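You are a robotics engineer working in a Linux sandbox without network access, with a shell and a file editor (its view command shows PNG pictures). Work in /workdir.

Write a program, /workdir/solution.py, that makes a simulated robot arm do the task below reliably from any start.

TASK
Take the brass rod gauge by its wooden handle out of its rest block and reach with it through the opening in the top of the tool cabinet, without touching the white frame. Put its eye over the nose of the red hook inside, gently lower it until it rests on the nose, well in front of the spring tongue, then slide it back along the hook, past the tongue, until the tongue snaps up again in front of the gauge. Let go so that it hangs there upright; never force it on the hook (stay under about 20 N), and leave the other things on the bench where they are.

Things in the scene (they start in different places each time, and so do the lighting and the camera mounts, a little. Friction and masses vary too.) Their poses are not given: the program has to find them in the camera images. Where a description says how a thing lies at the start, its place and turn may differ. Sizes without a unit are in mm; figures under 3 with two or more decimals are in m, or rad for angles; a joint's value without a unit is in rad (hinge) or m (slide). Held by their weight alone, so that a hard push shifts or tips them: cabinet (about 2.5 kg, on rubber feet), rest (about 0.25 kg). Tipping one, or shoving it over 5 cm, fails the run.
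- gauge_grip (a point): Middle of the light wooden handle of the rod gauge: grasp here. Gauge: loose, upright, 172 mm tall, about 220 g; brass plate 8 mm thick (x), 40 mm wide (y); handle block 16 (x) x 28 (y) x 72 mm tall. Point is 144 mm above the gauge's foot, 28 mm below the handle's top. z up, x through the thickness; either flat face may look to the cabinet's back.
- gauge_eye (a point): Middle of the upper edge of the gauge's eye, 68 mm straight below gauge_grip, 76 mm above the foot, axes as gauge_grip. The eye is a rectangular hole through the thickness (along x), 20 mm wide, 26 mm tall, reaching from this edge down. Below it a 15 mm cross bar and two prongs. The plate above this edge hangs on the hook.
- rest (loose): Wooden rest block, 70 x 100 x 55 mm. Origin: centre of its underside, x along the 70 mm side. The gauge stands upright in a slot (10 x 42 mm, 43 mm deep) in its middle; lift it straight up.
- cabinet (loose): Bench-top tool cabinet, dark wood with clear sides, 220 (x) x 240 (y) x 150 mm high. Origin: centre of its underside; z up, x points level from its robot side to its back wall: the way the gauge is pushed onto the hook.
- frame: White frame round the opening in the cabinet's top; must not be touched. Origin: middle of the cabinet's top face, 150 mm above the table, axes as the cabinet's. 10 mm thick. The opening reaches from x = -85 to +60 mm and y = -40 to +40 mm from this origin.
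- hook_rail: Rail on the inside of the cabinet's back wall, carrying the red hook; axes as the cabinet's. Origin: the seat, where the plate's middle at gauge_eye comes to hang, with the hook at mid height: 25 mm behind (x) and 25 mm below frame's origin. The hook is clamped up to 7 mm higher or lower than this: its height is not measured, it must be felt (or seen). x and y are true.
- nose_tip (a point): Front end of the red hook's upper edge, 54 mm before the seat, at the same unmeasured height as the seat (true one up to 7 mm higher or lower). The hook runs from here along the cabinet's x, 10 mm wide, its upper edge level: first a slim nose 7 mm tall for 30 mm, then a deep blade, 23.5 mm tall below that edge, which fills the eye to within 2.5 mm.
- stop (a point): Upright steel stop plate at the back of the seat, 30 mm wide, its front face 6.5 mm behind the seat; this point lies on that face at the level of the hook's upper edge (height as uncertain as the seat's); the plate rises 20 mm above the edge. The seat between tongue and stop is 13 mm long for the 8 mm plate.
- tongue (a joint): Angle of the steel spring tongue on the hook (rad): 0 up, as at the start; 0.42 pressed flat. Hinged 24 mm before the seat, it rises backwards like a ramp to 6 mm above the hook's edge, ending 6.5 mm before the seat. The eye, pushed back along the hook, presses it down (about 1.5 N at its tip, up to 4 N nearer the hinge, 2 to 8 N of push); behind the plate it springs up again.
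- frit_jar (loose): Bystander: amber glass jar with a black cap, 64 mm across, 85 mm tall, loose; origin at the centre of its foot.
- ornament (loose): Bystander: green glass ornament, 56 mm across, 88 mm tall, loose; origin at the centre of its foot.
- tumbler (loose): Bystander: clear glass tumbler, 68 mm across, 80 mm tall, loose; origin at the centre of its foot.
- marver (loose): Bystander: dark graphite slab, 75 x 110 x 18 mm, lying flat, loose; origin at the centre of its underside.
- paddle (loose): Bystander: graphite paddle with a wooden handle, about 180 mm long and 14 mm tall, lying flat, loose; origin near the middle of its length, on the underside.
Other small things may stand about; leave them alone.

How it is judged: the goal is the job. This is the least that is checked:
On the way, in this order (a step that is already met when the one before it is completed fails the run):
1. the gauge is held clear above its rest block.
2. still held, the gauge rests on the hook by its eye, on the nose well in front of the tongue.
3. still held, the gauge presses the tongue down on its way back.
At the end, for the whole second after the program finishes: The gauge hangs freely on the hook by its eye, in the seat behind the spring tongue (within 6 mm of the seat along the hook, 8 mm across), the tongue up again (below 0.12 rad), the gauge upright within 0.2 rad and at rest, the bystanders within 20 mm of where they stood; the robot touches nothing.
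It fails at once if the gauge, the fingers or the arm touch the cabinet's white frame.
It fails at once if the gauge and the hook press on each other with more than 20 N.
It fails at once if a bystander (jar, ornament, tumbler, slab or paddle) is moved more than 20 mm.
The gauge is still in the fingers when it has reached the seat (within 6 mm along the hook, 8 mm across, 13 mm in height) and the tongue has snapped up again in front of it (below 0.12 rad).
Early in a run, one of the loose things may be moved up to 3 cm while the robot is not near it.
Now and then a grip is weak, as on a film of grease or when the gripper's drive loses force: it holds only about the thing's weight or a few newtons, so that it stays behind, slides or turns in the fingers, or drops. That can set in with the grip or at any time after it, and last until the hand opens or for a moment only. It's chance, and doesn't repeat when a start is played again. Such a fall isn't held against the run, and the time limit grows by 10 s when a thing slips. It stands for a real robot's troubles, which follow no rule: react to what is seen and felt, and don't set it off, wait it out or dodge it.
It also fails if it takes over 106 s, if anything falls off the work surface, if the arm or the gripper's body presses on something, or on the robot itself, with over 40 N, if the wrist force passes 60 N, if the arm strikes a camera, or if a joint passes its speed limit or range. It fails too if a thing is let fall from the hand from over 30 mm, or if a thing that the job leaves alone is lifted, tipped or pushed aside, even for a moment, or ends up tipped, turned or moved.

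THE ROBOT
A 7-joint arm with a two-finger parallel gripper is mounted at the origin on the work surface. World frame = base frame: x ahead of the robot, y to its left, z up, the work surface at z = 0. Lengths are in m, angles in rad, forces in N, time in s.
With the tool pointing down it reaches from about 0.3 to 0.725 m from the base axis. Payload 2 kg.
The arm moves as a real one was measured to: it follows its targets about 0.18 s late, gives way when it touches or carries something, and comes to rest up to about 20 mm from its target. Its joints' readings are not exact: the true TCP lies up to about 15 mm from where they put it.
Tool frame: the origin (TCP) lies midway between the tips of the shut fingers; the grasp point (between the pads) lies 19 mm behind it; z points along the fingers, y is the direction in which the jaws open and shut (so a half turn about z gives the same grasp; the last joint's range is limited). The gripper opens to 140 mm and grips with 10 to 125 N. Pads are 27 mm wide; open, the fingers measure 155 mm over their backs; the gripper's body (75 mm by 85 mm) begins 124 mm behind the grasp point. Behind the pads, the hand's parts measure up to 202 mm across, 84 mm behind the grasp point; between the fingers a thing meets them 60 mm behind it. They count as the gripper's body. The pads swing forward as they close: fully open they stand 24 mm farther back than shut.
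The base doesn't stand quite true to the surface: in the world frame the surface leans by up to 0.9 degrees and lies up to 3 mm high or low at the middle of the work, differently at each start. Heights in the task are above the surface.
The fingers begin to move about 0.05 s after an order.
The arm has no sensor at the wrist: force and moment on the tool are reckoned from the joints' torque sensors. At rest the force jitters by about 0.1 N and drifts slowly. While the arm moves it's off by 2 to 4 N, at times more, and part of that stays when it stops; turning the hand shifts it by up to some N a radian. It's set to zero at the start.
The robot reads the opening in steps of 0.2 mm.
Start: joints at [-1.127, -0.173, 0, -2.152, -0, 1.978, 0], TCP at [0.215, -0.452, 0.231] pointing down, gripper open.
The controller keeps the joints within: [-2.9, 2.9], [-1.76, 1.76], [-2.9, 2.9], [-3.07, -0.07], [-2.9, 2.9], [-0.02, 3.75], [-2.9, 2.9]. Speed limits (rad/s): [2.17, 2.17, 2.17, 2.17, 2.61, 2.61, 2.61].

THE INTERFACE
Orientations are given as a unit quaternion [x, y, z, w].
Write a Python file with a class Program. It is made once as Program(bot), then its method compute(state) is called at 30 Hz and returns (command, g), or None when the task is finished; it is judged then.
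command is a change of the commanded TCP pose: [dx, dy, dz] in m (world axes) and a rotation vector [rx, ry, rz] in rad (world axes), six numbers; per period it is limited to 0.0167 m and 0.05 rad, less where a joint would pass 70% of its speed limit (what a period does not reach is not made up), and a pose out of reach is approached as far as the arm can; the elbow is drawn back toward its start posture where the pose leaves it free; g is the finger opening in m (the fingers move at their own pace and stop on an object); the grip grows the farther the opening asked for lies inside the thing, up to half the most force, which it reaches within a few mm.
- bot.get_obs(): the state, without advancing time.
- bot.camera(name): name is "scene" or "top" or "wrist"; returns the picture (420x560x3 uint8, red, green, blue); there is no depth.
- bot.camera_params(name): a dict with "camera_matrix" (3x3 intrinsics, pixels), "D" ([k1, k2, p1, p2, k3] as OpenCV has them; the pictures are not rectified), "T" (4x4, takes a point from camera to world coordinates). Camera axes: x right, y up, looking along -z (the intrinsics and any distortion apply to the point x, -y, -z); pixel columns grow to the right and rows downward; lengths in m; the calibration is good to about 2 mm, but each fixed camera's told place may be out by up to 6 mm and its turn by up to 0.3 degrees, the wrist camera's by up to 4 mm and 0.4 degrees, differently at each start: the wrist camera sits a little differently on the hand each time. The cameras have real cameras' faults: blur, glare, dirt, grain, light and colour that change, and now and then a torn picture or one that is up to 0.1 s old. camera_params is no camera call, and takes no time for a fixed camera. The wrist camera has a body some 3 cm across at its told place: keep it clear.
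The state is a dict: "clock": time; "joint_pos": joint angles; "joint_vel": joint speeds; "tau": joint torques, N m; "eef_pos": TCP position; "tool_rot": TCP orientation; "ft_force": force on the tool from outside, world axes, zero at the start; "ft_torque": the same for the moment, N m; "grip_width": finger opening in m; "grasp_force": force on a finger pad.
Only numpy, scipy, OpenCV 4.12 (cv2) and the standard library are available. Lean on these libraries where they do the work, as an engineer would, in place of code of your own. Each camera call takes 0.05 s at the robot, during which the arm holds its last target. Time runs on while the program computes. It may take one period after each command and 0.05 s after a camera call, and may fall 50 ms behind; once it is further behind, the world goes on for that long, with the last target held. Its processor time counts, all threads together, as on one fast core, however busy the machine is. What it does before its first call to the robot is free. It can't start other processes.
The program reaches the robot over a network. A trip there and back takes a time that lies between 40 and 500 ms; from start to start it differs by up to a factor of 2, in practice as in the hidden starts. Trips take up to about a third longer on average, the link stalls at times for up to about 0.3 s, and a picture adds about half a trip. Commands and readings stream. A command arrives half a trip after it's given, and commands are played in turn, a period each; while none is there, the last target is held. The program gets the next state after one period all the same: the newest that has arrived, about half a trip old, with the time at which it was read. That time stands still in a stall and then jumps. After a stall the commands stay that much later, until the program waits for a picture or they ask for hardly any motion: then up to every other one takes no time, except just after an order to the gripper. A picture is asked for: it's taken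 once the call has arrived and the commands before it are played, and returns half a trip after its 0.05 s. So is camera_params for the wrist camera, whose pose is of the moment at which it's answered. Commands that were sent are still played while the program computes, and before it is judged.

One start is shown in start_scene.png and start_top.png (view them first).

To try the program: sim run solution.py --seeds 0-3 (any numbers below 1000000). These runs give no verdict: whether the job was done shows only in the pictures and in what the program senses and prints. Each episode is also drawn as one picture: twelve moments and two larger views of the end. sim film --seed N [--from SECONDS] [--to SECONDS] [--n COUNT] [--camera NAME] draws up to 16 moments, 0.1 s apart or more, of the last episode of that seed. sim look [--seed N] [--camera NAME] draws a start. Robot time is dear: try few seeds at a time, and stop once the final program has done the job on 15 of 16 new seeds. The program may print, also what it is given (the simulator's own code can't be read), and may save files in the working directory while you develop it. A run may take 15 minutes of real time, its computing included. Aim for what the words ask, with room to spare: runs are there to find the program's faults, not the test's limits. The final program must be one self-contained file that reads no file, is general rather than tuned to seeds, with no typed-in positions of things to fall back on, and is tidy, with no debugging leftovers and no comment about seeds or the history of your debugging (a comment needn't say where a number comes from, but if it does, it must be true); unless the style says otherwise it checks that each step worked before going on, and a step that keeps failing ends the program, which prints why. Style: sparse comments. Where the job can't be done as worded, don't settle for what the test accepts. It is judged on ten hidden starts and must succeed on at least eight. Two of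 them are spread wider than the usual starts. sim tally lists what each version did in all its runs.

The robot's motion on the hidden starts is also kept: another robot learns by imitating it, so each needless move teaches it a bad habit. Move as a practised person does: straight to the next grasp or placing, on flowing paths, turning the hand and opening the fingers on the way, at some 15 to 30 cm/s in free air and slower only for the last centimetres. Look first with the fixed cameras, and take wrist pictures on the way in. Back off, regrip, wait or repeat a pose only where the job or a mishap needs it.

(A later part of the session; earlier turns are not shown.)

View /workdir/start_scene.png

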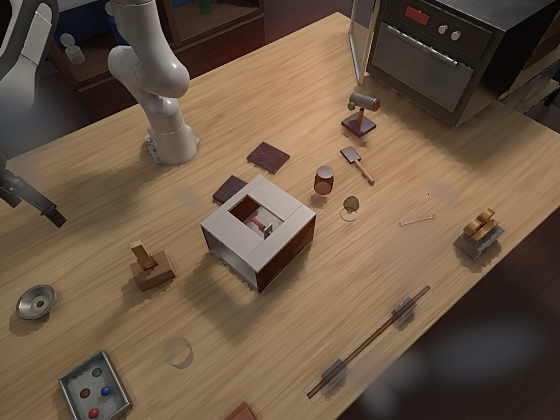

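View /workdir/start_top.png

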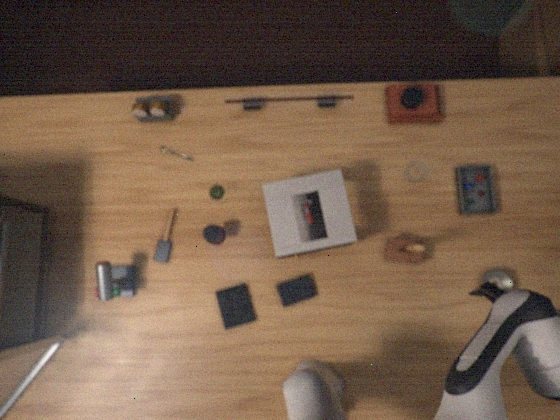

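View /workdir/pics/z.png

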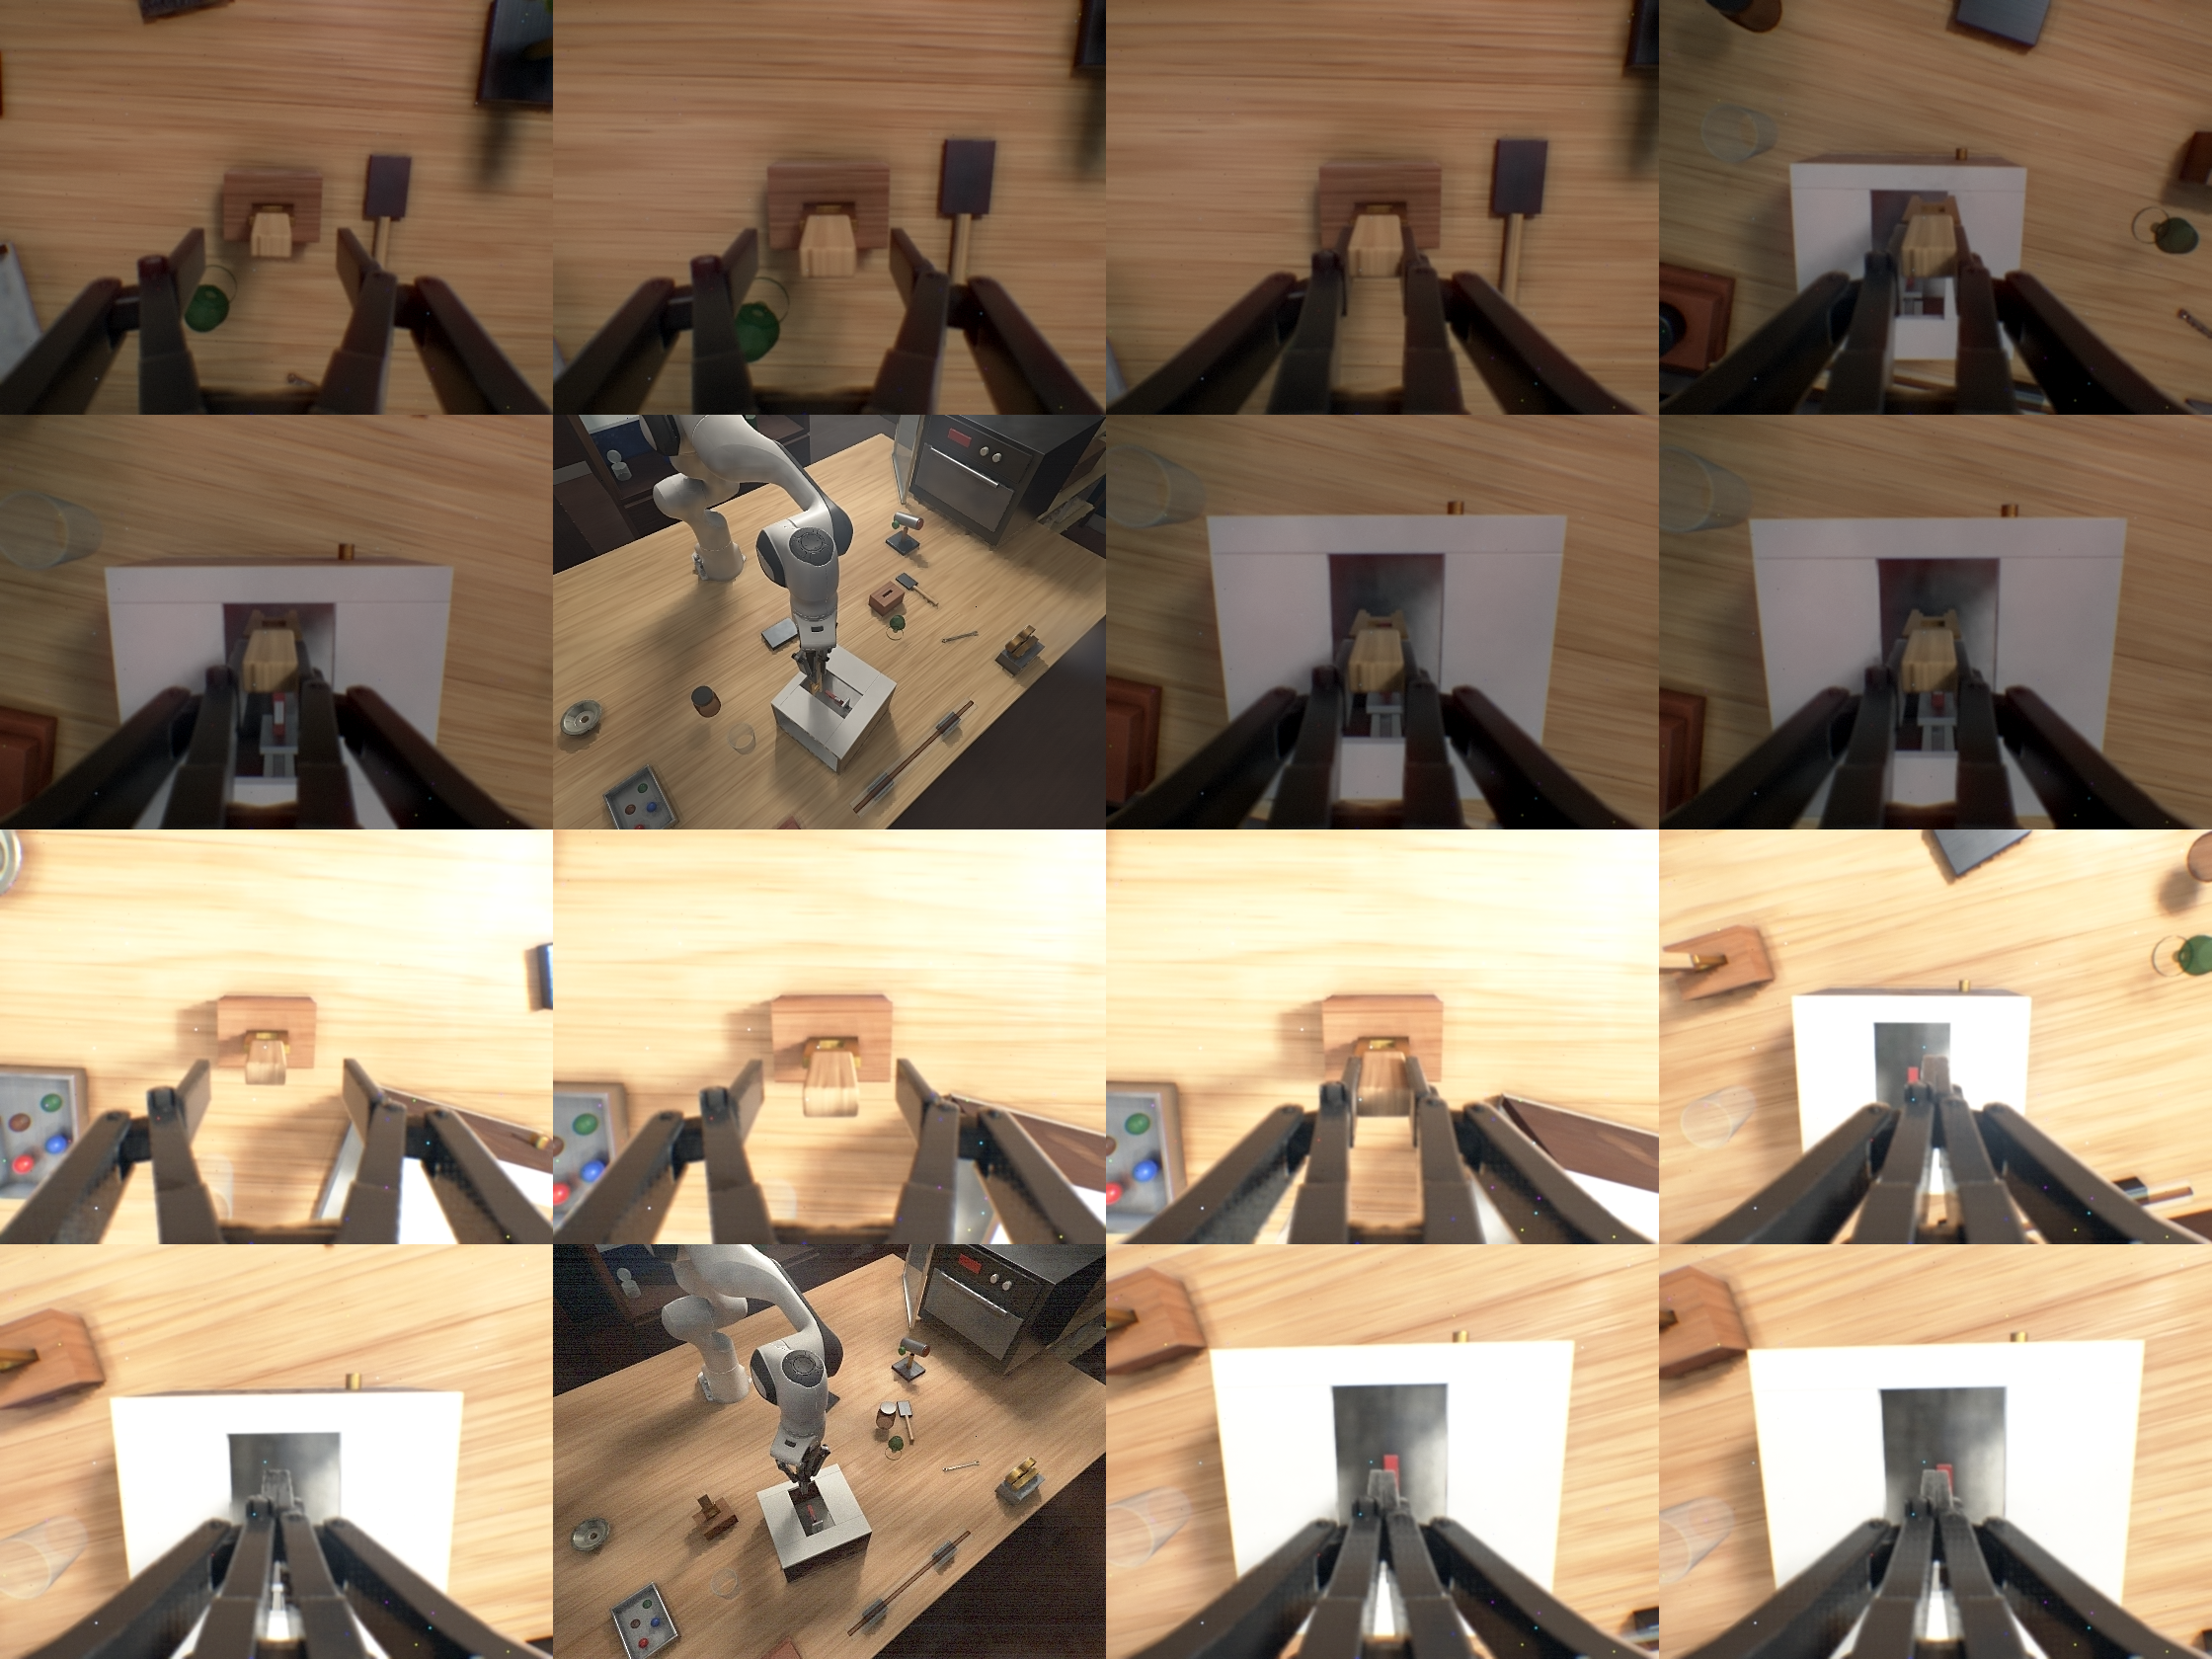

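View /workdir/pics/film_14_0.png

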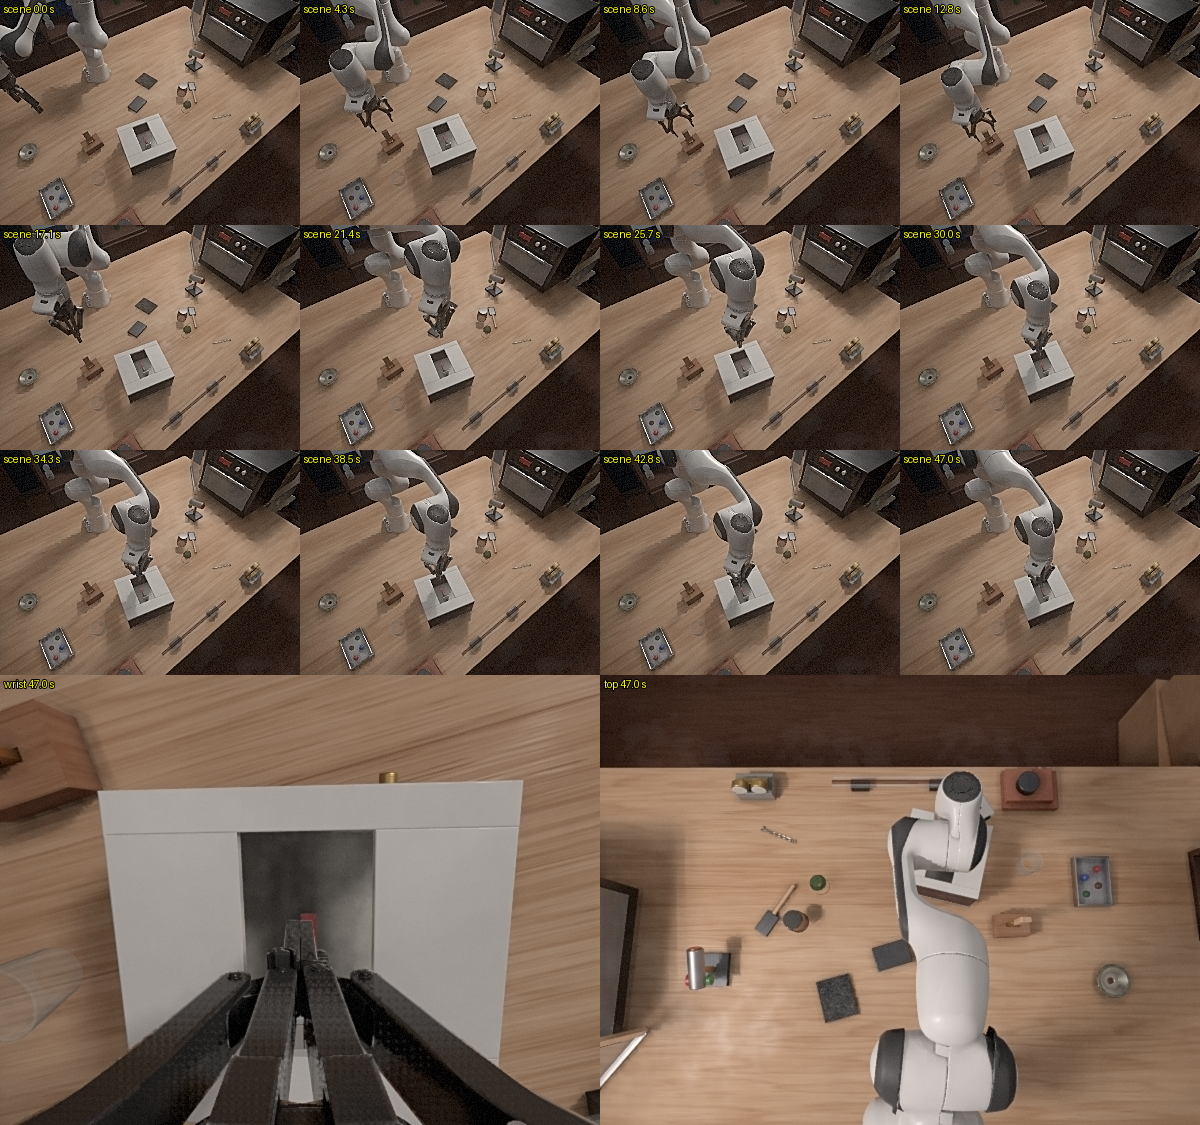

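```bash
cd /workdir; cat > l1.py <<'E'
import pickle,sys,numpy as np
from scipy.spatial.transform import Rotation as R
np.set_printoptions(precision=1,suppress=True,linewidth=200,floatmode='fixed',sign=' ')
log,pics=pickle.load(open('d/e%s.pkl'%sys.argv[1],'rb'))
a,b,st=map(int,sys.argv[2:5])
for i,(s,T,g) in list(enumerate(log))[a:b:st]:
    print(i,'%.2f'%s['clock'],T[:3,3]*1e3,(s['eef_pos']-T[:3,3])*1e3,np.degrees((R.from_quat(s['tool_rot'])*R.from_matrix(T[:3,:3]).inv()).as_rotvec()),s['ft_force'],'%.1f %.1f'%(s['grip_width']*1e3,s['grasp_force']))
E
python l1.py 0 0 1400 8; python l1.py 1 320 440 4
```

```text
0 0.00 [ 214.2 -449.7  229.8] [-0.2 -0.4  0.0] [ 0.0  0.0 -0.0] [ 0.0  0.0  0.0] 140.0 0.0
8 1.20 [ 225.8 -418.1  229.2] [-11.8 -32.0   0.6] [ 0.0  0.0 -2.7] [-0.2  0.2 -0.0] 136.0 0.0
16 1.46 [ 252.7 -344.8  227.9] [ -36.2 -100.4   -0.7] [ 0.3  0.2 -8.3] [-1.6 -0.8 -0.1] 80.1 0.0
24 1.73 [ 290.7 -241.4  226.0] [ -51.4 -159.3   -2.5] [  0.6   0.8 -12.2] [ 0.7 -0.5 -0.3] 79.9 0.0
32 2.00 [ 335.4 -119.7  223.7] [ -53.9 -188.2    1.5] [  0.5   0.3 -13.8] [ 1.5  0.2  0.9] 79.9 0.0
40 2.26 [ 382.6    8.5  221.4] [ -58.9 -199.8    3.5] [  0.4   0.2 -15.2] [ 2.2  2.1 -1.1] 79.9 0.0
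48 2.53 [ 427.8  131.7  219.1] [ -63.9 -190.7    2.2] [ -0.2  -0.1 -14.8] [ 2.6  2.3 -1.1] 79.9 0.0
56 2.80 [ 466.9  238.0  217.1] [ -73.5 -180.1    2.8] [ -1.7  -1.1 -13.5] [ 2.1  3.9 -0.3] 79.9 0.0
64 3.06 [ 495.5  315.7  215.7] [ -64.8 -146.7    4.1] [ -1.4  -1.8 -10.7] [ 1.4  5.2  1.2] 79.9 0.0
72 3.33 [ 509.2  353.1  215.0] [-42.3 -91.3   3.0] [-1.3 -1.8 -5.7] [ 1.7  6.3  0.2] 79.9 0.0
80 3.59 [ 509.9  354.8  215.0] [-15.3 -24.7  -1.7] [ 0.3 -1.4 -0.6] [ 3.2  6.7 -0.8] 79.9 0.0
88 3.86 [ 509.9  354.8  215.0] [-5.6 -3.5 -6.3] [ 0.9 -0.4  0.6] [ 1.3  6.7 -0.6] 79.9 0.0
96 4.13 [ 509.9  354.8  215.0] [-1.4 -5.2 -6.1] [ 0.4 -0.6  0.4] [ 1.3  6.7 -1.0] 79.9 0.0
104 4.39 [ 509.9  354.8  215.0] [ 0.8 -6.1 -7.2] [-0.1 -0.9  0.3] [-0.3  7.2 -1.2] 79.9 0.0
112 4.67 [ 509.2  357.4  218.1] [  2.6  -8.8 -11.4] [-0.4 -1.3  0.0] [ 0.3  6.1 -0.4] 79.9 0.0
120 4.93 [ 508.4  359.6  221.4] [  3.4  -9.7 -13.8] [-0.5 -1.5 -0.4] [ 1.2  5.3  0.0] 79.9 0.0
128 5.19 [ 507.8  361.1  223.5] [  3.0  -8.9 -12.0] [-0.5 -1.5 -0.9] [ 2.6  6.3  0.9] 79.9 0.0
136 5.46 [ 507.7  361.7  224.1] [ 2.3 -7.7 -9.3] [-0.5 -1.4 -1.3] [ 2.2  5.4  0.5] 79.9 0.0
144 5.72 [ 507.7  361.8  223.7] [ 2.0 -7.0 -7.4] [-0.5 -1.3 -1.4] [ 1.4  5.6  0.0] 79.9 0.0
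152 5.99 [ 507.8  361.7  223.1] [ 2.0 -6.6 -6.7] [-0.5 -1.2 -1.2] [ 0.3  5.5  0.2] 79.9 0.0
160 6.25 [ 507.8  361.6  222.7] [ 1.9 -6.5 -7.0] [-0.5 -1.1 -1.1] [ 0.3  6.0  0.2] 79.9 0.0
168 6.53 [ 507.8  361.6  222.6] [ 1.8 -6.7 -7.6] [-0.5 -1.0 -1.0] [ 0.9  6.2 -0.1] 79.9 0.0
176 6.79 [ 507.8  361.6  222.6] [ 1.8 -6.8 -8.2] [-0.6 -0.9 -0.9] [ 1.8  6.6  0.3] 79.9 0.0
184 7.58 [ 508.8  361.4  217.5] [ 1.2 -6.6 -3.3] [-0.6 -0.9 -0.9] [ 1.4  6.4  0.8] 79.9 0.0
192 7.84 [ 512.8  360.7  194.7] [-2.7 -6.0 19.4] [-0.6 -0.9 -0.9] [ 1.7  6.6  0.8] 79.9 0.0
200 8.11 [ 517.5  359.8  168.0] [-7.4 -7.4 41.2] [-0.9 -0.6 -0.9] [ 2.6  6.2  2.3] 79.9 0.0
208 8.38 [ 520.1  359.3  153.2] [-5.9 -8.0 29.3] [-1.0 -0.3 -0.9] [ 2.0  5.9  1.9] 79.9 0.0
216 8.65 [ 520.1  359.3  153.0] [-2.0 -8.8  3.4] [-1.0 -0.1 -0.9] [ 2.1  5.8  0.3] 79.9 0.0
224 8.92 [ 520.1  359.3  153.0] [-1.0 -9.0 -2.2] [-1.1 -0.1 -0.9] [ 1.4  6.7  1.1] 79.9 0.0
232 9.18 [ 520.1  359.3  153.0] [-1.1 -8.6 -2.4] [-1.1 -0.1 -0.9] [ 2.1  6.0  1.0] 79.9 0.0
240 9.44 [ 520.2  359.4  152.7] [-1.2 -8.8 -2.2] [-1.1 -0.0 -0.8] [ 1.8  6.2  1.0] 79.9 0.0
248 9.72 [ 521.4  360.2  150.4] [-2.4 -9.6 -0.0] [-1.2  0.5 -0.2] [ 2.1  6.5  1.3] 79.9 0.0
256 9.98 [ 522.2  360.8  148.1] [-1.4 -9.1  2.2] [-1.2  0.6  0.4] [ 0.6  5.2 -0.7] 79.9 0.0
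264 10.24 [ 522.3  360.8  146.3] [ 0.1 -8.2  1.4] [-1.0  0.5  1.0] [ 2.5  5.2  0.2] 79.9 0.0
272 10.52 [ 521.9  360.7  145.8] [ 1.3 -7.7 -0.9] [-0.9  0.3  1.5] [ 3.3  6.8  1.8] 79.9 0.0
280 10.77 [ 521.3  360.5  146.1] [ 2.0 -7.5 -3.0] [-0.8  0.2  2.1] [ 3.1  5.7  0.7] 79.9 0.0
288 11.04 [ 520.8  360.3  146.9] [ 2.5 -7.3 -4.4] [-0.8  0.2  2.1] [ 3.9  6.7  0.3] 79.9 0.0
296 11.32 [ 520.2  360.0  147.8] [ 2.9 -6.8 -5.3] [-0.8  0.2  1.8] [ 3.6  5.4  0.3] 79.9 0.0
304 11.58 [ 520.1  359.9  148.1] [ 3.0 -6.6 -5.7] [-0.8  0.1  1.5] [ 4.2  5.3  0.5] 79.9 0.0
312 11.85 [ 520.1  359.9  148.1] [ 3.0 -6.6 -5.6] [-0.8  0.1  1.3] [ 3.4  4.5  0.1] 79.9 0.0
320 12.62 [ 520.1  359.9  148.1] [ 3.1 -6.6 -5.4] [-0.8  0.1  1.3] [ 3.5  4.5  0.5] 79.9 0.0
328 12.88 [ 520.1  359.9  148.1] [ 3.1 -6.5 -5.4] [-0.8  0.1  1.3] [ 4.3  8.4  0.8] 30.6 0.1
336 13.15 [ 520.1  359.9  148.1] [ 3.0 -6.1 -5.1] [-0.8  0.1  1.3] [ 3.6  4.7 -0.2] 26.6 61.1
344 13.42 [ 520.1  359.9  148.1] [ 3.0 -6.0 -5.1] [-0.8  0.1  1.3] [ 3.7  4.9  0.2] 26.6 61.1
352 13.68 [ 520.1  359.9  148.1] [ 3.0 -6.0 -5.1] [-0.8  0.1  1.2] [ 3.9  5.1  0.2] 26.6 61.1
360 13.95 [ 520.1  359.9  148.5] [ 3.0 -6.0 -5.5] [-0.8  0.1  1.2] [ 3.8  5.2 -0.0] 26.6 61.1
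368 14.73 [ 520.1  359.9  173.8] [  3.0  -6.0 -30.8] [-0.8  0.1  1.2] [ 3.7  5.5 -0.0] 26.6 61.1
376 14.99 [ 520.1  359.9  224.9] [  3.8  -6.0 -79.3] [-0.7 -0.1  1.2] [ 3.3  4.6 -3.8] 26.6 61.0
384 15.27 [ 520.1  359.9  282.2] [  2.0  -7.4 -99.7] [-0.6 -0.3  1.1] [ 1.3  7.4 -4.6] 26.6 61.0
392 15.53 [ 520.1  359.9  326.0] [  0.9  -9.1 -81.2] [-0.6 -0.6  1.0] [ 2.3  6.7 -3.6] 26.6 61.0
400 15.80 [ 520.4  358.6  338.0] [ -0.3  -8.5 -40.6] [-0.6 -0.7  0.9] [ 2.2  5.8 -3.1] 26.6 61.0
408 16.07 [ 528.7  329.4  336.0] [-9.8 19.7 -7.3] [-0.5 -0.9 -0.1] [ 1.6  5.5 -1.8] 26.6 61.0
416 16.33 [ 545.4  271.0  332.0] [-21.6  70.3  -1.4] [-0.5 -0.9 -2.7] [ 1.6  6.9 -2.6] 26.6 61.0
424 16.59 [ 567.1  194.9  326.8] [-24.4 106.8  -0.8] [-1.1 -0.6 -4.3] [ 2.0  8.7 -2.0] 26.6 61.1
432 16.87 [ 590.4  113.0  321.3] [-27.4 111.6  -0.0] [-1.6  0.3 -4.9] [ 3.3  7.8 -3.5] 26.6 61.1
440 17.13 [ 612.1   37.0  316.1] [-29.1 104.4   1.2] [-1.4  0.5 -4.8] [ 1.4  8.6 -1.1] 26.6 61.1
448 17.40 [628.7 -21.4 312.1] [-30.8  83.3   1.3] [-1.1  0.6 -4.2] [ 1.7  6.6 -1.6] 26.6 61.1
456 17.66 [637.0 -50.6 310.1] [-29.0  47.9  -3.7] [-0.7  0.8 -3.0] [ 0.5  7.3 -3.0] 26.6 61.1
464 17.93 [637.4 -51.9 310.0] [-14.7   3.3  -8.7] [-0.7  0.6 -1.6] [ 0.2  7.9 -1.5] 26.6 61.1
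472 18.19 [637.4 -51.9 310.0] [ -7.3  -9.4 -10.4] [-0.8  0.3 -1.2] [ 2.3  5.5 -1.2] 26.6 61.1
480 18.46 [637.4 -51.9 310.0] [-5.5 -4.9 -9.3] [-0.6  0.2 -0.8] [ 0.3  5.5 -2.1] 26.6 61.1
488 18.73 [637.4 -51.9 310.0] [-5.2 -4.4 -9.4] [-0.4  0.1 -0.7] [ 1.2  5.3 -2.5] 26.6 61.1
496 19.00 [639.5 -50.3 313.8] [ -7.1  -5.4 -13.3] [-0.3  0.2 -1.0] [ 1.9  4.4 -2.0] 26.6 61.1
504 19.27 [641.3 -49.1 317.4] [ -7.3  -5.1 -15.1] [-0.1 -0.0 -1.1] [ 2.0  5.3 -3.0] 26.6 61.1
512 19.52 [642.0 -48.6 319.5] [ -5.7  -3.5 -13.1] [ 0.0 -0.4 -1.0] [ 1.9  4.7 -4.1] 26.6 61.1
520 19.80 [642.1 -48.9 320.2] [ -4.3  -1.6 -10.7] [ 0.2 -0.5 -1.0] [ 0.8  5.2 -3.7] 26.6 61.1
528 20.07 [641.7 -49.7 320.0] [-3.0 -0.0 -9.3] [ 0.5 -0.5 -1.0] [ 0.5  5.0 -4.0] 26.6 61.1
536 20.33 [641.1 -50.7 319.7] [-2.2  1.4 -8.8] [ 0.8 -0.4 -0.9] [ 0.8  5.5 -4.6] 26.6 61.1
544 20.59 [640.6 -51.8 319.4] [-1.7  2.5 -8.7] [ 1.1 -0.4 -0.9] [ 1.6  4.9 -3.5] 26.6 61.1
552 20.86 [640.3 -52.3 319.2] [-1.6  1.9 -8.7] [ 1.0 -0.4 -0.8] [ 1.1  4.8 -3.2] 26.6 61.1
560 21.13 [640.3 -52.3 319.2] [-1.7  0.9 -8.7] [ 0.8 -0.3 -0.8] [ 1.8  5.0 -2.8] 26.6 61.1
568 21.92 [646.8 -56.5 321.0] [ -8.2   5.0 -10.6] [ 1.1 -0.1 -0.4] [ 2.0  5.5 -2.4] 26.6 61.1
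576 22.18 [657.2 -63.1 323.8] [-17.8  10.4 -13.0] [ 1.5  0.1  0.1] [ 1.3  7.1 -2.6] 26.6 61.1
584 22.45 [665.7 -68.1 325.9] [-18.2   8.8 -12.2] [ 1.4  0.0  0.3] [ 0.3  7.2 -2.8] 26.6 61.1
592 22.71 [670.4 -70.3 327.0] [-13.4   5.1 -11.7] [ 1.2 -0.0  0.4] [ 2.1  8.6 -3.4] 26.6 61.1
600 22.98 [671.6 -70.6 327.6] [ -6.9   1.5 -10.8] [ 0.9 -0.1  0.5] [ 0.9  7.7 -2.0] 26.6 61.1
608 23.25 [670.7 -70.0 327.7] [ -2.3  -0.5 -10.0] [ 0.7 -0.1  0.6] [ 1.8  7.8 -2.2] 26.6 61.1
616 23.52 [669.0 -69.1 327.5] [ 0.1 -1.4 -9.3] [ 0.7 -0.2  0.9] [ 1.8  7.8 -2.1] 26.6 61.1
624 23.77 [667.4 -68.5 327.1] [ 1.7 -1.6 -8.9] [ 0.7 -0.2  1.1] [ 1.9  7.8 -2.3] 26.6 61.1
632 24.05 [667.4 -68.5 314.0] [ 1.7 -1.3  4.1] [ 0.7 -0.2  1.1] [ 1.9  7.2 -2.9] 26.6 61.1
640 24.32 [667.4 -68.5 286.6] [ 1.1 -1.1 30.3] [ 0.7 -0.0  1.1] [ 1.8  6.9 -1.3] 26.6 61.1
648 24.58 [667.4 -68.5 253.2] [ 0.0 -1.4 44.2] [ 0.8  0.6  1.0] [ 3.1  7.4 -1.9] 26.6 61.1
656 24.85 [667.4 -68.5 222.5] [ 2.5 -1.9 40.6] [ 0.8  0.7  0.9] [ 2.6  5.3 -0.6] 26.6 61.1
664 25.11 [667.4 -68.5 203.1] [ 2.1 -1.8 26.8] [ 0.8  0.8  0.9] [ 3.4  8.5 -1.0] 26.6 61.1
672 25.37 [667.4 -68.5 200.2] [-0.1 -1.4  4.0] [ 0.8  0.8  0.9] [ 2.2  7.1 -4.1] 26.6 61.1
680 25.65 [667.4 -68.5 200.2] [-2.2 -1.0 -8.4] [ 0.9  0.9  0.9] [ 2.7  6.8 -2.5] 26.6 61.1
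688 25.91 [667.4 -68.5 200.2] [-2.0 -0.9 -8.6] [ 0.9  0.9  0.9] [ 3.0  7.8 -2.0] 26.6 61.1
696 26.18 [667.4 -68.5 200.2] [-1.9 -0.9 -8.6] [ 0.9  0.9  0.9] [ 3.2  7.5 -2.2] 26.6 61.1
704 26.44 [667.7 -69.0 199.9] [-2.2 -0.4 -8.3] [ 0.9  1.2  1.0] [ 3.3  7.3 -2.2] 26.6 61.1
712 26.70 [667.9 -69.8 199.5] [-1.8  0.1 -7.8] [ 0.9  1.5  1.1] [ 2.7  7.4 -1.5] 26.6 61.1
720 26.97 [667.5 -70.2 199.2] [ 0.7 -0.5 -8.7] [ 0.9  1.4  1.1] [ 1.6  6.6 -3.2] 26.6 61.1
728 27.25 [666.5 -70.2 199.6] [  2.3  -1.2 -10.4] [ 0.9  1.2  1.0] [ 2.0  6.3 -2.8] 26.6 61.1
736 27.52 [665.7 -70.1 200.1] [  2.2  -1.5 -10.5] [ 0.9  1.0  0.9] [ 1.9  6.6 -3.1] 26.6 61.1
744 27.78 [665.3 -70.0 200.3] [  1.4  -1.5 -10.1] [ 0.9  0.9  0.9] [ 2.2  7.1 -2.1] 26.6 61.1
752 28.05 [665.4 -70.0 200.4] [ 0.5 -1.3 -9.7] [ 0.9  0.9  0.9] [ 3.2  7.3 -2.6] 26.6 61.1
760 28.31 [665.5 -70.0 200.3] [ 0.1 -1.2 -9.6] [ 0.9  0.9  0.9] [ 3.5  7.3 -2.9] 26.6 61.1
768 28.57 [665.5 -70.0 200.3] [ 0.1 -1.1 -9.6] [ 0.9  0.9  0.9] [ 3.6  6.9 -2.9] 26.6 61.1
776 29.65 [666.1 -70.0 200.3] [-0.4 -1.1 -9.6] [ 0.9  0.9  0.9] [ 3.6  7.2 -3.1] 26.6 61.1
784 29.92 [669.7 -70.0 200.3] [-4.0 -1.1 -9.6] [ 0.9  0.9  0.9] [ 3.7  7.1 -3.0] 26.6 61.1
792 30.18 [670.5 -70.0 200.3] [-4.8 -0.9 -9.6] [ 0.9  0.9  0.9] [ 3.2  7.2 -2.8] 26.6 61.1
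800 30.45 [670.5 -70.0 200.3] [-4.8 -0.5 -9.6] [ 0.9  0.9  0.9] [ 3.5  8.1 -3.2] 26.6 61.1
808 30.72 [670.5 -70.0 200.3] [-4.8 -0.5 -9.6] [ 0.9  0.9  0.9] [ 3.5  8.3 -3.2] 26.6 61.1
816 30.98 [668.3 -70.0 200.3] [-2.5 -0.5 -9.6] [ 0.9  0.9  0.9] [ 3.6  8.3 -3.3] 26.6 61.1
824 31.25 [665.5 -70.0 200.3] [ 0.2 -0.5 -9.6] [ 0.9  0.9  0.9] [ 3.5  8.2 -3.2] 26.6 61.1
832 31.52 [665.5 -70.0 200.3] [ 0.1 -1.0 -9.6] [ 0.9  0.9  0.9] [ 3.0  7.3 -3.0] 26.6 61.1
840 31.78 [665.5 -70.0 200.3] [ 0.1 -1.2 -9.6] [ 0.9  0.9  0.9] [ 2.3  7.7 -2.9] 26.6 61.1
848 32.05 [665.5 -69.5 200.3] [ 0.1 -1.6 -9.6] [ 0.9  0.9  0.9] [ 2.2  7.8 -2.8] 26.6 61.1
856 32.32 [665.5 -65.9 200.3] [ 0.1 -5.2 -9.6] [ 0.9  0.9  0.9] [ 2.0  7.7 -2.8] 26.6 61.1
864 32.58 [665.5 -65.0 200.3] [ 0.3 -4.4 -9.7] [ 0.9  0.9  0.9] [ 1.1  6.7 -2.8] 26.6 61.1
872 32.83 [665.5 -65.0 200.3] [ 0.6 -1.6 -9.7] [ 1.0  0.9  0.9] [ 1.2  6.7 -2.3] 26.6 61.1
880 33.12 [665.5 -65.0 200.3] [ 0.6 -1.5 -9.7] [ 1.0  0.9  0.9] [ 1.0  6.1 -2.0] 26.6 61.1
888 33.38 [665.5 -67.2 200.3] [ 0.6  0.8 -9.7] [ 1.0  0.9  0.9] [ 0.9  6.0 -1.7] 26.6 61.1
896 33.65 [665.5 -70.0 200.3] [ 0.6  3.5 -9.7] [ 1.0  0.9  0.9] [ 0.8  6.0 -2.0] 26.6 61.1
904 33.91 [665.5 -70.0 200.3] [ 0.3  1.3 -9.7] [ 0.9  0.9  0.7] [ 0.9  6.7 -2.7] 26.6 61.1
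912 34.18 [665.5 -70.0 200.3] [ 0.2 -0.3 -9.7] [ 0.9  0.9  0.6] [ 2.7  6.9 -2.6] 26.6 61.1
920 34.45 [665.5 -70.0 200.9] [  0.2  -0.3 -10.3] [ 0.9  0.9  0.6] [ 2.3  6.6 -2.5] 26.6 61.1
928 34.72 [665.5 -70.0 204.5] [  0.2  -0.3 -13.9] [ 0.9  0.9  0.6] [ 2.3  6.6 -2.5] 26.6 61.1
936 34.98 [665.5 -70.0 205.3] [  0.4  -0.4 -13.5] [ 0.9  0.8  0.6] [ 2.4  6.3 -2.1] 26.6 61.1
944 35.25 [665.5 -70.0 205.3] [  1.0  -0.4 -10.6] [ 0.9  0.5  0.6] [ 1.6  7.5 -2.0] 26.6 61.1
952 35.52 [665.5 -70.0 205.3] [  1.1  -0.4 -10.3] [ 0.9  0.5  0.6] [ 1.2  7.1 -2.4] 26.6 61.1
960 35.78 [665.5 -70.0 203.1] [ 1.1 -0.4 -8.0] [ 0.9  0.5  0.6] [ 1.1  7.0 -2.1] 26.6 61.1
968 36.05 [665.5 -70.0 200.3] [ 1.1 -0.4 -5.3] [ 0.9  0.5  0.6] [ 1.0  7.2 -1.9] 26.6 61.1
976 36.32 [665.5 -70.0 200.3] [-0.4 -0.3 -7.0] [ 0.9  0.7  0.6] [ 0.8  7.2 -1.5] 26.6 61.1
984 36.58 [665.5 -70.0 200.3] [-1.4 -0.2 -8.2] [ 0.9  0.9  0.6] [ 2.3  6.4 -2.5] 26.6 61.1
992 36.85 [666.0 -69.9 200.3] [-1.8 -0.3 -8.2] [ 0.9  0.9  0.6] [ 2.3  6.3 -2.3] 26.6 61.1
1000 37.12 [671.1 -68.8 200.4] [-7.0 -1.4 -8.3] [ 0.9  0.9  0.6] [ 2.3  6.3 -2.4] 26.6 61.1
1008 37.38 [679.8 -67.0 200.4] [-15.7  -3.2  -8.3] [ 0.9  0.9  0.6] [ 2.5  6.2 -2.6] 26.6 61.1
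1016 37.65 [689.6 -64.9 200.5] [-24.9  -4.0  -8.3] [ 1.0  0.8  0.7] [ 2.0  5.8 -3.0] 26.6 61.1
1024 37.92 [698.0 -63.1 200.6] [-24.1  -3.9  -7.5] [ 1.0  0.3  0.9] [ 1.5  7.9 -2.5] 26.6 61.1
1032 38.18 [702.5 -62.2 200.6] [-15.6  -3.6  -8.9] [ 1.0 -0.3  1.0] [ 1.5  7.2 -2.0] 26.6 61.1
1040 38.44 [702.7 -62.1 200.6] [-8.0 -2.7 -9.5] [ 1.0 -0.4  1.0] [ 1.8  4.8 -3.2] 26.6 61.1
1048 38.71 [702.7 -62.1 200.6] [-4.8 -2.3 -9.3] [ 1.0 -0.4  1.0] [ 1.7  7.3 -1.7] 26.6 61.1
1056 38.98 [702.7 -62.1 200.6] [-4.5 -2.3 -9.0] [ 1.0 -0.4  1.0] [ 2.2  7.2 -1.7] 26.6 61.1
1064 39.24 [702.7 -62.1 200.6] [-4.5 -2.3 -9.0] [ 1.0 -0.4  1.0] [ 1.9  7.4 -1.6] 26.6 61.1
1072 40.02 [702.7 -62.1 198.2] [-4.5 -2.3 -6.6] [ 1.0 -0.4  1.0] [ 1.8  7.3 -1.8] 26.6 61.1
1080 40.27 [702.7 -62.1 195.8] [-4.6 -2.3 -4.4] [ 1.0 -0.3  1.0] [ 1.3  7.3 -2.2] 26.6 61.1
1088 40.55 [702.7 -62.1 193.4] [-5.0 -2.3 -4.0] [ 1.0 -0.2  1.0] [ 2.1  7.4 -1.3] 26.6 61.1
1096 40.82 [702.7 -62.1 191.0] [-5.4 -2.3 -3.8] [ 1.0  0.0  0.9] [ 2.6  7.7 -1.7] 26.6 61.1
1104 41.08 [702.7 -62.1 188.6] [-5.8 -2.2 -3.3] [ 1.0  0.2  0.9] [ 3.2  7.2 -1.2] 26.6 61.1
1112 41.34 [702.7 -62.1 186.2] [-6.2 -2.2 -2.9] [ 1.0  0.3  0.9] [ 2.6  7.7 -0.6] 26.6 61.1
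1120 41.62 [702.7 -62.1 183.8] [-6.7 -2.2 -2.6] [ 1.0  0.5  0.9] [ 1.3  7.8 -0.6] 26.6 61.1
1128 41.88 [702.7 -62.1 181.4] [-7.1 -2.1 -2.2] [ 1.0  0.6  0.9] [ 1.6  6.1 -0.4] 26.6 61.1
1136 42.15 [702.7 -62.1 179.0] [-7.4 -2.1 -1.4] [ 1.1  0.8  0.9] [ 2.1  7.4  1.0] 26.6 61.2
1144 42.42 [702.7 -62.1 176.6] [-7.3 -2.1  1.0] [ 1.1  0.8  0.9] [ 1.4  7.3  1.0] 26.6 61.2
1152 42.67 [702.7 -62.1 174.2] [-7.1 -2.1  3.4] [ 1.0  0.7  0.9] [ 0.9  7.4  1.7] 26.6 61.2
1160 42.95 [702.7 -62.1 173.6] [-6.7 -2.2  3.9] [ 1.0  0.7  0.9] [-0.2  6.8  2.3] 26.6 61.3
1168 43.22 [702.7 -62.1 173.6] [-6.5 -2.2  3.9] [ 1.0  0.6  0.9] [-0.7  7.1  3.0] 26.6 61.4
1176 43.48 [702.7 -62.1 173.6] [-6.5 -2.2  3.9] [ 1.0  0.6  0.9] [-0.5  7.0  3.0] 26.6 61.4
1184 43.75 [702.7 -62.1 173.6] [-6.5 -2.2  3.9] [ 1.0  0.6  0.9] [-0.6  7.0  2.7] 26.6 61.4
320 13.00 [ 459.9 -300.6  151.2] [ 4.0  1.2 -5.0] [ 1.2 -0.1  0.8] [-6.5 -2.3 -2.4] 79.9 0.0
324 13.12 [ 459.9 -300.6  151.2] [ 4.0  1.2 -5.0] [ 1.2 -0.1  0.8] [-6.4 -2.4 -2.3] 77.7 0.0
328 13.27 [ 459.9 -300.6  151.2] [ 4.0  1.2 -5.0] [ 1.2 -0.1  0.8] [-6.7 -2.5 -2.5] 43.1 0.0
332 13.40 [ 459.9 -300.6  151.2] [ 4.2  1.4 -4.3] [ 1.2 -0.2  0.8] [-8.7 -1.9 -3.4] 26.5 61.0
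336 13.53 [ 459.9 -300.6  151.2] [ 4.0  1.6 -4.5] [ 1.2 -0.2  0.8] [-9.1 -1.3 -0.7] 26.5 62.3
340 13.67 [ 459.9 -300.6  151.2] [ 4.1  2.2 -4.7] [ 1.2 -0.1  0.9] [-8.4 -2.3 -1.5] 27.7 11.1
344 13.79 [ 459.9 -300.6  151.2] [ 4.1  2.1 -4.7] [ 1.2 -0.1  0.9] [-8.3 -2.3 -1.4] 27.7 10.5
348 13.93 [ 459.9 -300.6  151.2] [ 4.1  2.2 -4.7] [ 1.2 -0.1  0.9] [-8.3 -2.2 -1.2] 27.7 10.5
352 14.06 [ 459.9 -300.6  151.2] [ 4.1  2.1 -4.7] [ 1.2 -0.1  0.9] [-8.5 -1.9 -1.2] 27.7 10.5
356 14.19 [ 459.9 -300.6  151.2] [ 4.1  2.1 -4.7] [ 1.2 -0.1  0.9] [-8.4 -2.0 -1.2] 27.7 10.5
360 14.32 [ 459.9 -300.6  151.6] [ 4.1  2.2 -5.0] [ 1.2 -0.1  0.9] [-8.4 -1.9 -1.3] 27.7 10.5
364 15.11 [ 459.9 -300.6  159.8] [  4.1   2.2 -13.2] [ 1.2 -0.1  0.9] [-8.5 -2.0 -1.3] 27.7 10.5
368 15.23 [ 459.9 -300.6  176.9] [  4.1   2.2 -30.4] [ 1.2 -0.1  0.9] [-8.5 -2.3 -1.2] 27.7 10.5
372 15.35 [ 459.9 -300.6  200.5] [  4.1   2.2 -53.9] [ 1.2 -0.1  0.9] [-8.5 -2.2 -1.6] 27.7 10.5
376 15.51 [ 459.9 -300.6  228.0] [  4.5   2.1 -80.0] [ 1.1 -0.3  0.9] [-8.8 -2.1 -3.3] 27.7 9.9
380 15.64 [ 459.9 -300.6  257.2] [   3.8    2.7 -100.3] [ 1.0 -0.4  0.9] [-5.2 -1.3 -5.6] 27.7 8.1
384 15.77 [ 459.9 -300.6  285.3] [   2.9    2.6 -109.3] [ 0.9 -0.4  0.8] [-9.0 -2.2 -4.9] 27.5 9.8
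388 15.91 [ 459.9 -300.6  310.1] [   2.8    2.0 -104.1] [ 0.7 -0.6  0.7] [-9.1 -1.4 -2.6] 2.2 0.0
392 16.04 [ 459.9 -300.6  329.1] [  2.5   1.7 -92.1] [ 0.5 -0.7  0.7] [-7.8 -3.9 -2.0] 0.0 0.0
396 16.18 [ 459.9 -300.6  339.8] [  2.0   1.8 -72.8] [ 0.4 -0.8  0.6] [-7.1 -2.7 -2.3] 0.0 0.0
400 16.31 [ 460.4 -299.8  341.1] [  1.3   1.1 -47.3] [ 0.3 -0.9  0.6] [-9.6 -3.1 -1.4] 0.0 0.0
404 16.40 [ 463.7 -293.6  340.3] [ -2.0  -5.3 -30.9] [ 0.2 -0.9  0.9] [-8.6 -3.0 -2.5] 0.0 0.0
408 16.57 [ 469.9 -281.9  338.9] [ -8.1 -17.1  -8.5] [ 0.0 -1.0  1.5] [-7.6 -2.8 -1.5] 0.0 0.0
412 16.70 [ 478.5 -265.8  336.9] [-16.5 -33.3  -0.5] [-0.3 -1.2  2.4] [-9.5 -1.8 -2.0] 0.0 0.0
416 16.84 [ 489.0 -246.1  334.5] [-26.5 -51.6   2.4] [-0.5 -1.2  3.6] [-8.3 -2.9 -2.0] 0.0 0.0
420 16.97 [ 501.0 -223.6  331.7] [-35.9 -68.9   4.9] [-0.7 -1.2  4.6] [-9.7 -5.0 -1.6] 0.0 0.0
424 17.11 [ 513.9 -199.4  328.7] [-42.0 -81.0   7.2] [-0.9 -1.2  5.2] [-8.9 -4.2 -0.1] 0.0 0.0
428 17.24 [ 527.3 -174.3  325.6] [-45.8 -89.0   8.7] [-1.1 -1.1  5.8] [-9.4 -4.8 -1.3] 0.0 0.0
432 17.35 [ 540.7 -149.2  322.5] [-50.5 -97.3   9.7] [-1.3 -1.1  6.3] [-7.8 -3.9 -0.1] 0.0 0.0
436 17.51 [ 553.7 -124.9  319.5] [-50.5 -94.1   8.4] [-1.4 -0.9  6.2] [-8.0 -5.1 -2.0] 0.0 0.0
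```

```bash
cd /workdir; cat > kin.py <<'E'
import numpy as np
from scipy.spatial.transform import Rotation as R
DH=[(0,.333,0),(0,0,-1),(0,.316,1),(.0825,0,1),(-.0825,.384,-1),(0,0,1),(.088,0,1)]
def frames(q):
    T=np.eye(4);F=[]
    for (a,d,al),t in zip(DH,q):
        ca,sa=(1,0) if al==0 else (0,al);c,s=np.cos(t),np.sin(t)
        T=T@np.array([[c,-s,0,a],[s*ca,c*ca,-sa,-sa*d],[s*sa,c*sa,ca,ca*d],[0,0,0,1]]);F.append(T)
    return F
def jac(q,p):
    F=np.array(frames(q));z=F[:,:3,2]
    return np.vstack([np.cross(z,p-F[:,:3,3]).T,z.T])
E
cat > id.py <<'E'
import pickle
from kin import *
from scipy.optimize import least_squares
from scipy.ndimage import gaussian_filter1d as gf
np.set_printoptions(precision=3,suppress=True,linewidth=200)
for k in (0,1):
    log,pics=pickle.load(open('d/e%d.pkl'%k,'rb'))
    s=log[500][0];F=frames(s['joint_pos'])[-1];print(F[:3,:3].T@(s['eef_pos']-F[:3,3]),F[:3,:3].T@R.from_quat(s['tool_rot']).as_matrix())
    q=np.array([l[0]['joint_pos'] for l in log]);v=np.array([l[0]['joint_vel'] for l in log])
    J=np.array([jac(l[0]['joint_pos'],l[0]['eef_pos']) for l in log])
    dq=np.array([np.linalg.pinv(j)@np.r_[l[1][:3,3]-l[0]['eef_pos'],(R.from_matrix(l[1][:3,:3])*R.from_quat(l[0]['tool_rot']).inv()).as_rotvec()] for j,l in zip(J,log)])
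    import cv2
    im=np.full((1400,1800,3),255,np.uint8)
    for j in range(7):
        y0=100+200*j
        cv2.line(im,(0,y0),(1800,y0),(200,200,200))
        for d in(-50,50):cv2.line(im,(0,y0+d),(1800,y0+d),(235,235,235))
        for sig,col,sc in((dq[:,j],(0,0,255),5000),(gf(v[:,j],1.5),(255,0,0),1500)):
            cv2.polylines(im,[np.c_[np.arange(len(sig))*1.5,y0-np.clip(sig*sc,-98,98)].astype(np.int32)],False,col)
    cv2.imwrite('pics/z%d.png'%k,im)
    print(q[::150])
E
python id.py
```

View /workdir/pics/z0.png

```text
[ 0.    -0.     0.351] [[ 1. -0.  0.]
 [ 0.  1. -0.]
 [-0.  0.  1.]]
[[-1.127 -0.175  0.    -2.156  0.     1.978 -0.   ]
 [ 0.336  0.213  0.299 -1.726 -0.067  1.929  0.616]
 [ 0.554  0.289  0.047 -1.802 -0.022  2.09   0.588]
 [ 0.248  0.145 -0.177 -1.563  0.01   1.694 -0.073]
 [-0.044  0.361 -0.064 -1.251  0.001  1.624 -0.322]
 [-0.064  0.358 -0.038 -1.578 -0.008  1.952 -0.305]
 [-0.069  0.357 -0.027 -1.579 -0.011  1.952 -0.297]
 [-0.072  0.442 -0.016 -1.454 -0.011  1.934 -0.291]]
[-0.    -0.     0.351] [[ 1. -0. -0.]
 [ 0.  1. -0.]
 [ 0.  0.  1.]]
[[-1.127 -0.175  0.    -2.156  0.     1.978  0.   ]
 [-0.661 -0.048  0.087 -2.054  0.006  2.012 -0.615]
 [-0.591  0.028  0.027 -2.153 -0.021  2.213 -0.569]
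 [-0.38  -0.028  0.153 -1.774 -0.021  1.764 -0.079]
 [-0.126  0.201  0.038 -1.474 -0.026  1.663  0.176]
 [-0.091  0.222 -0.008 -1.777 -0.055  1.991  0.197]
 [-0.088  0.207 -0.008 -1.789 -0.055  1.992  0.197]
 [-0.093  0.284 -0.013 -1.685 -0.055  1.986  0.192]]
```

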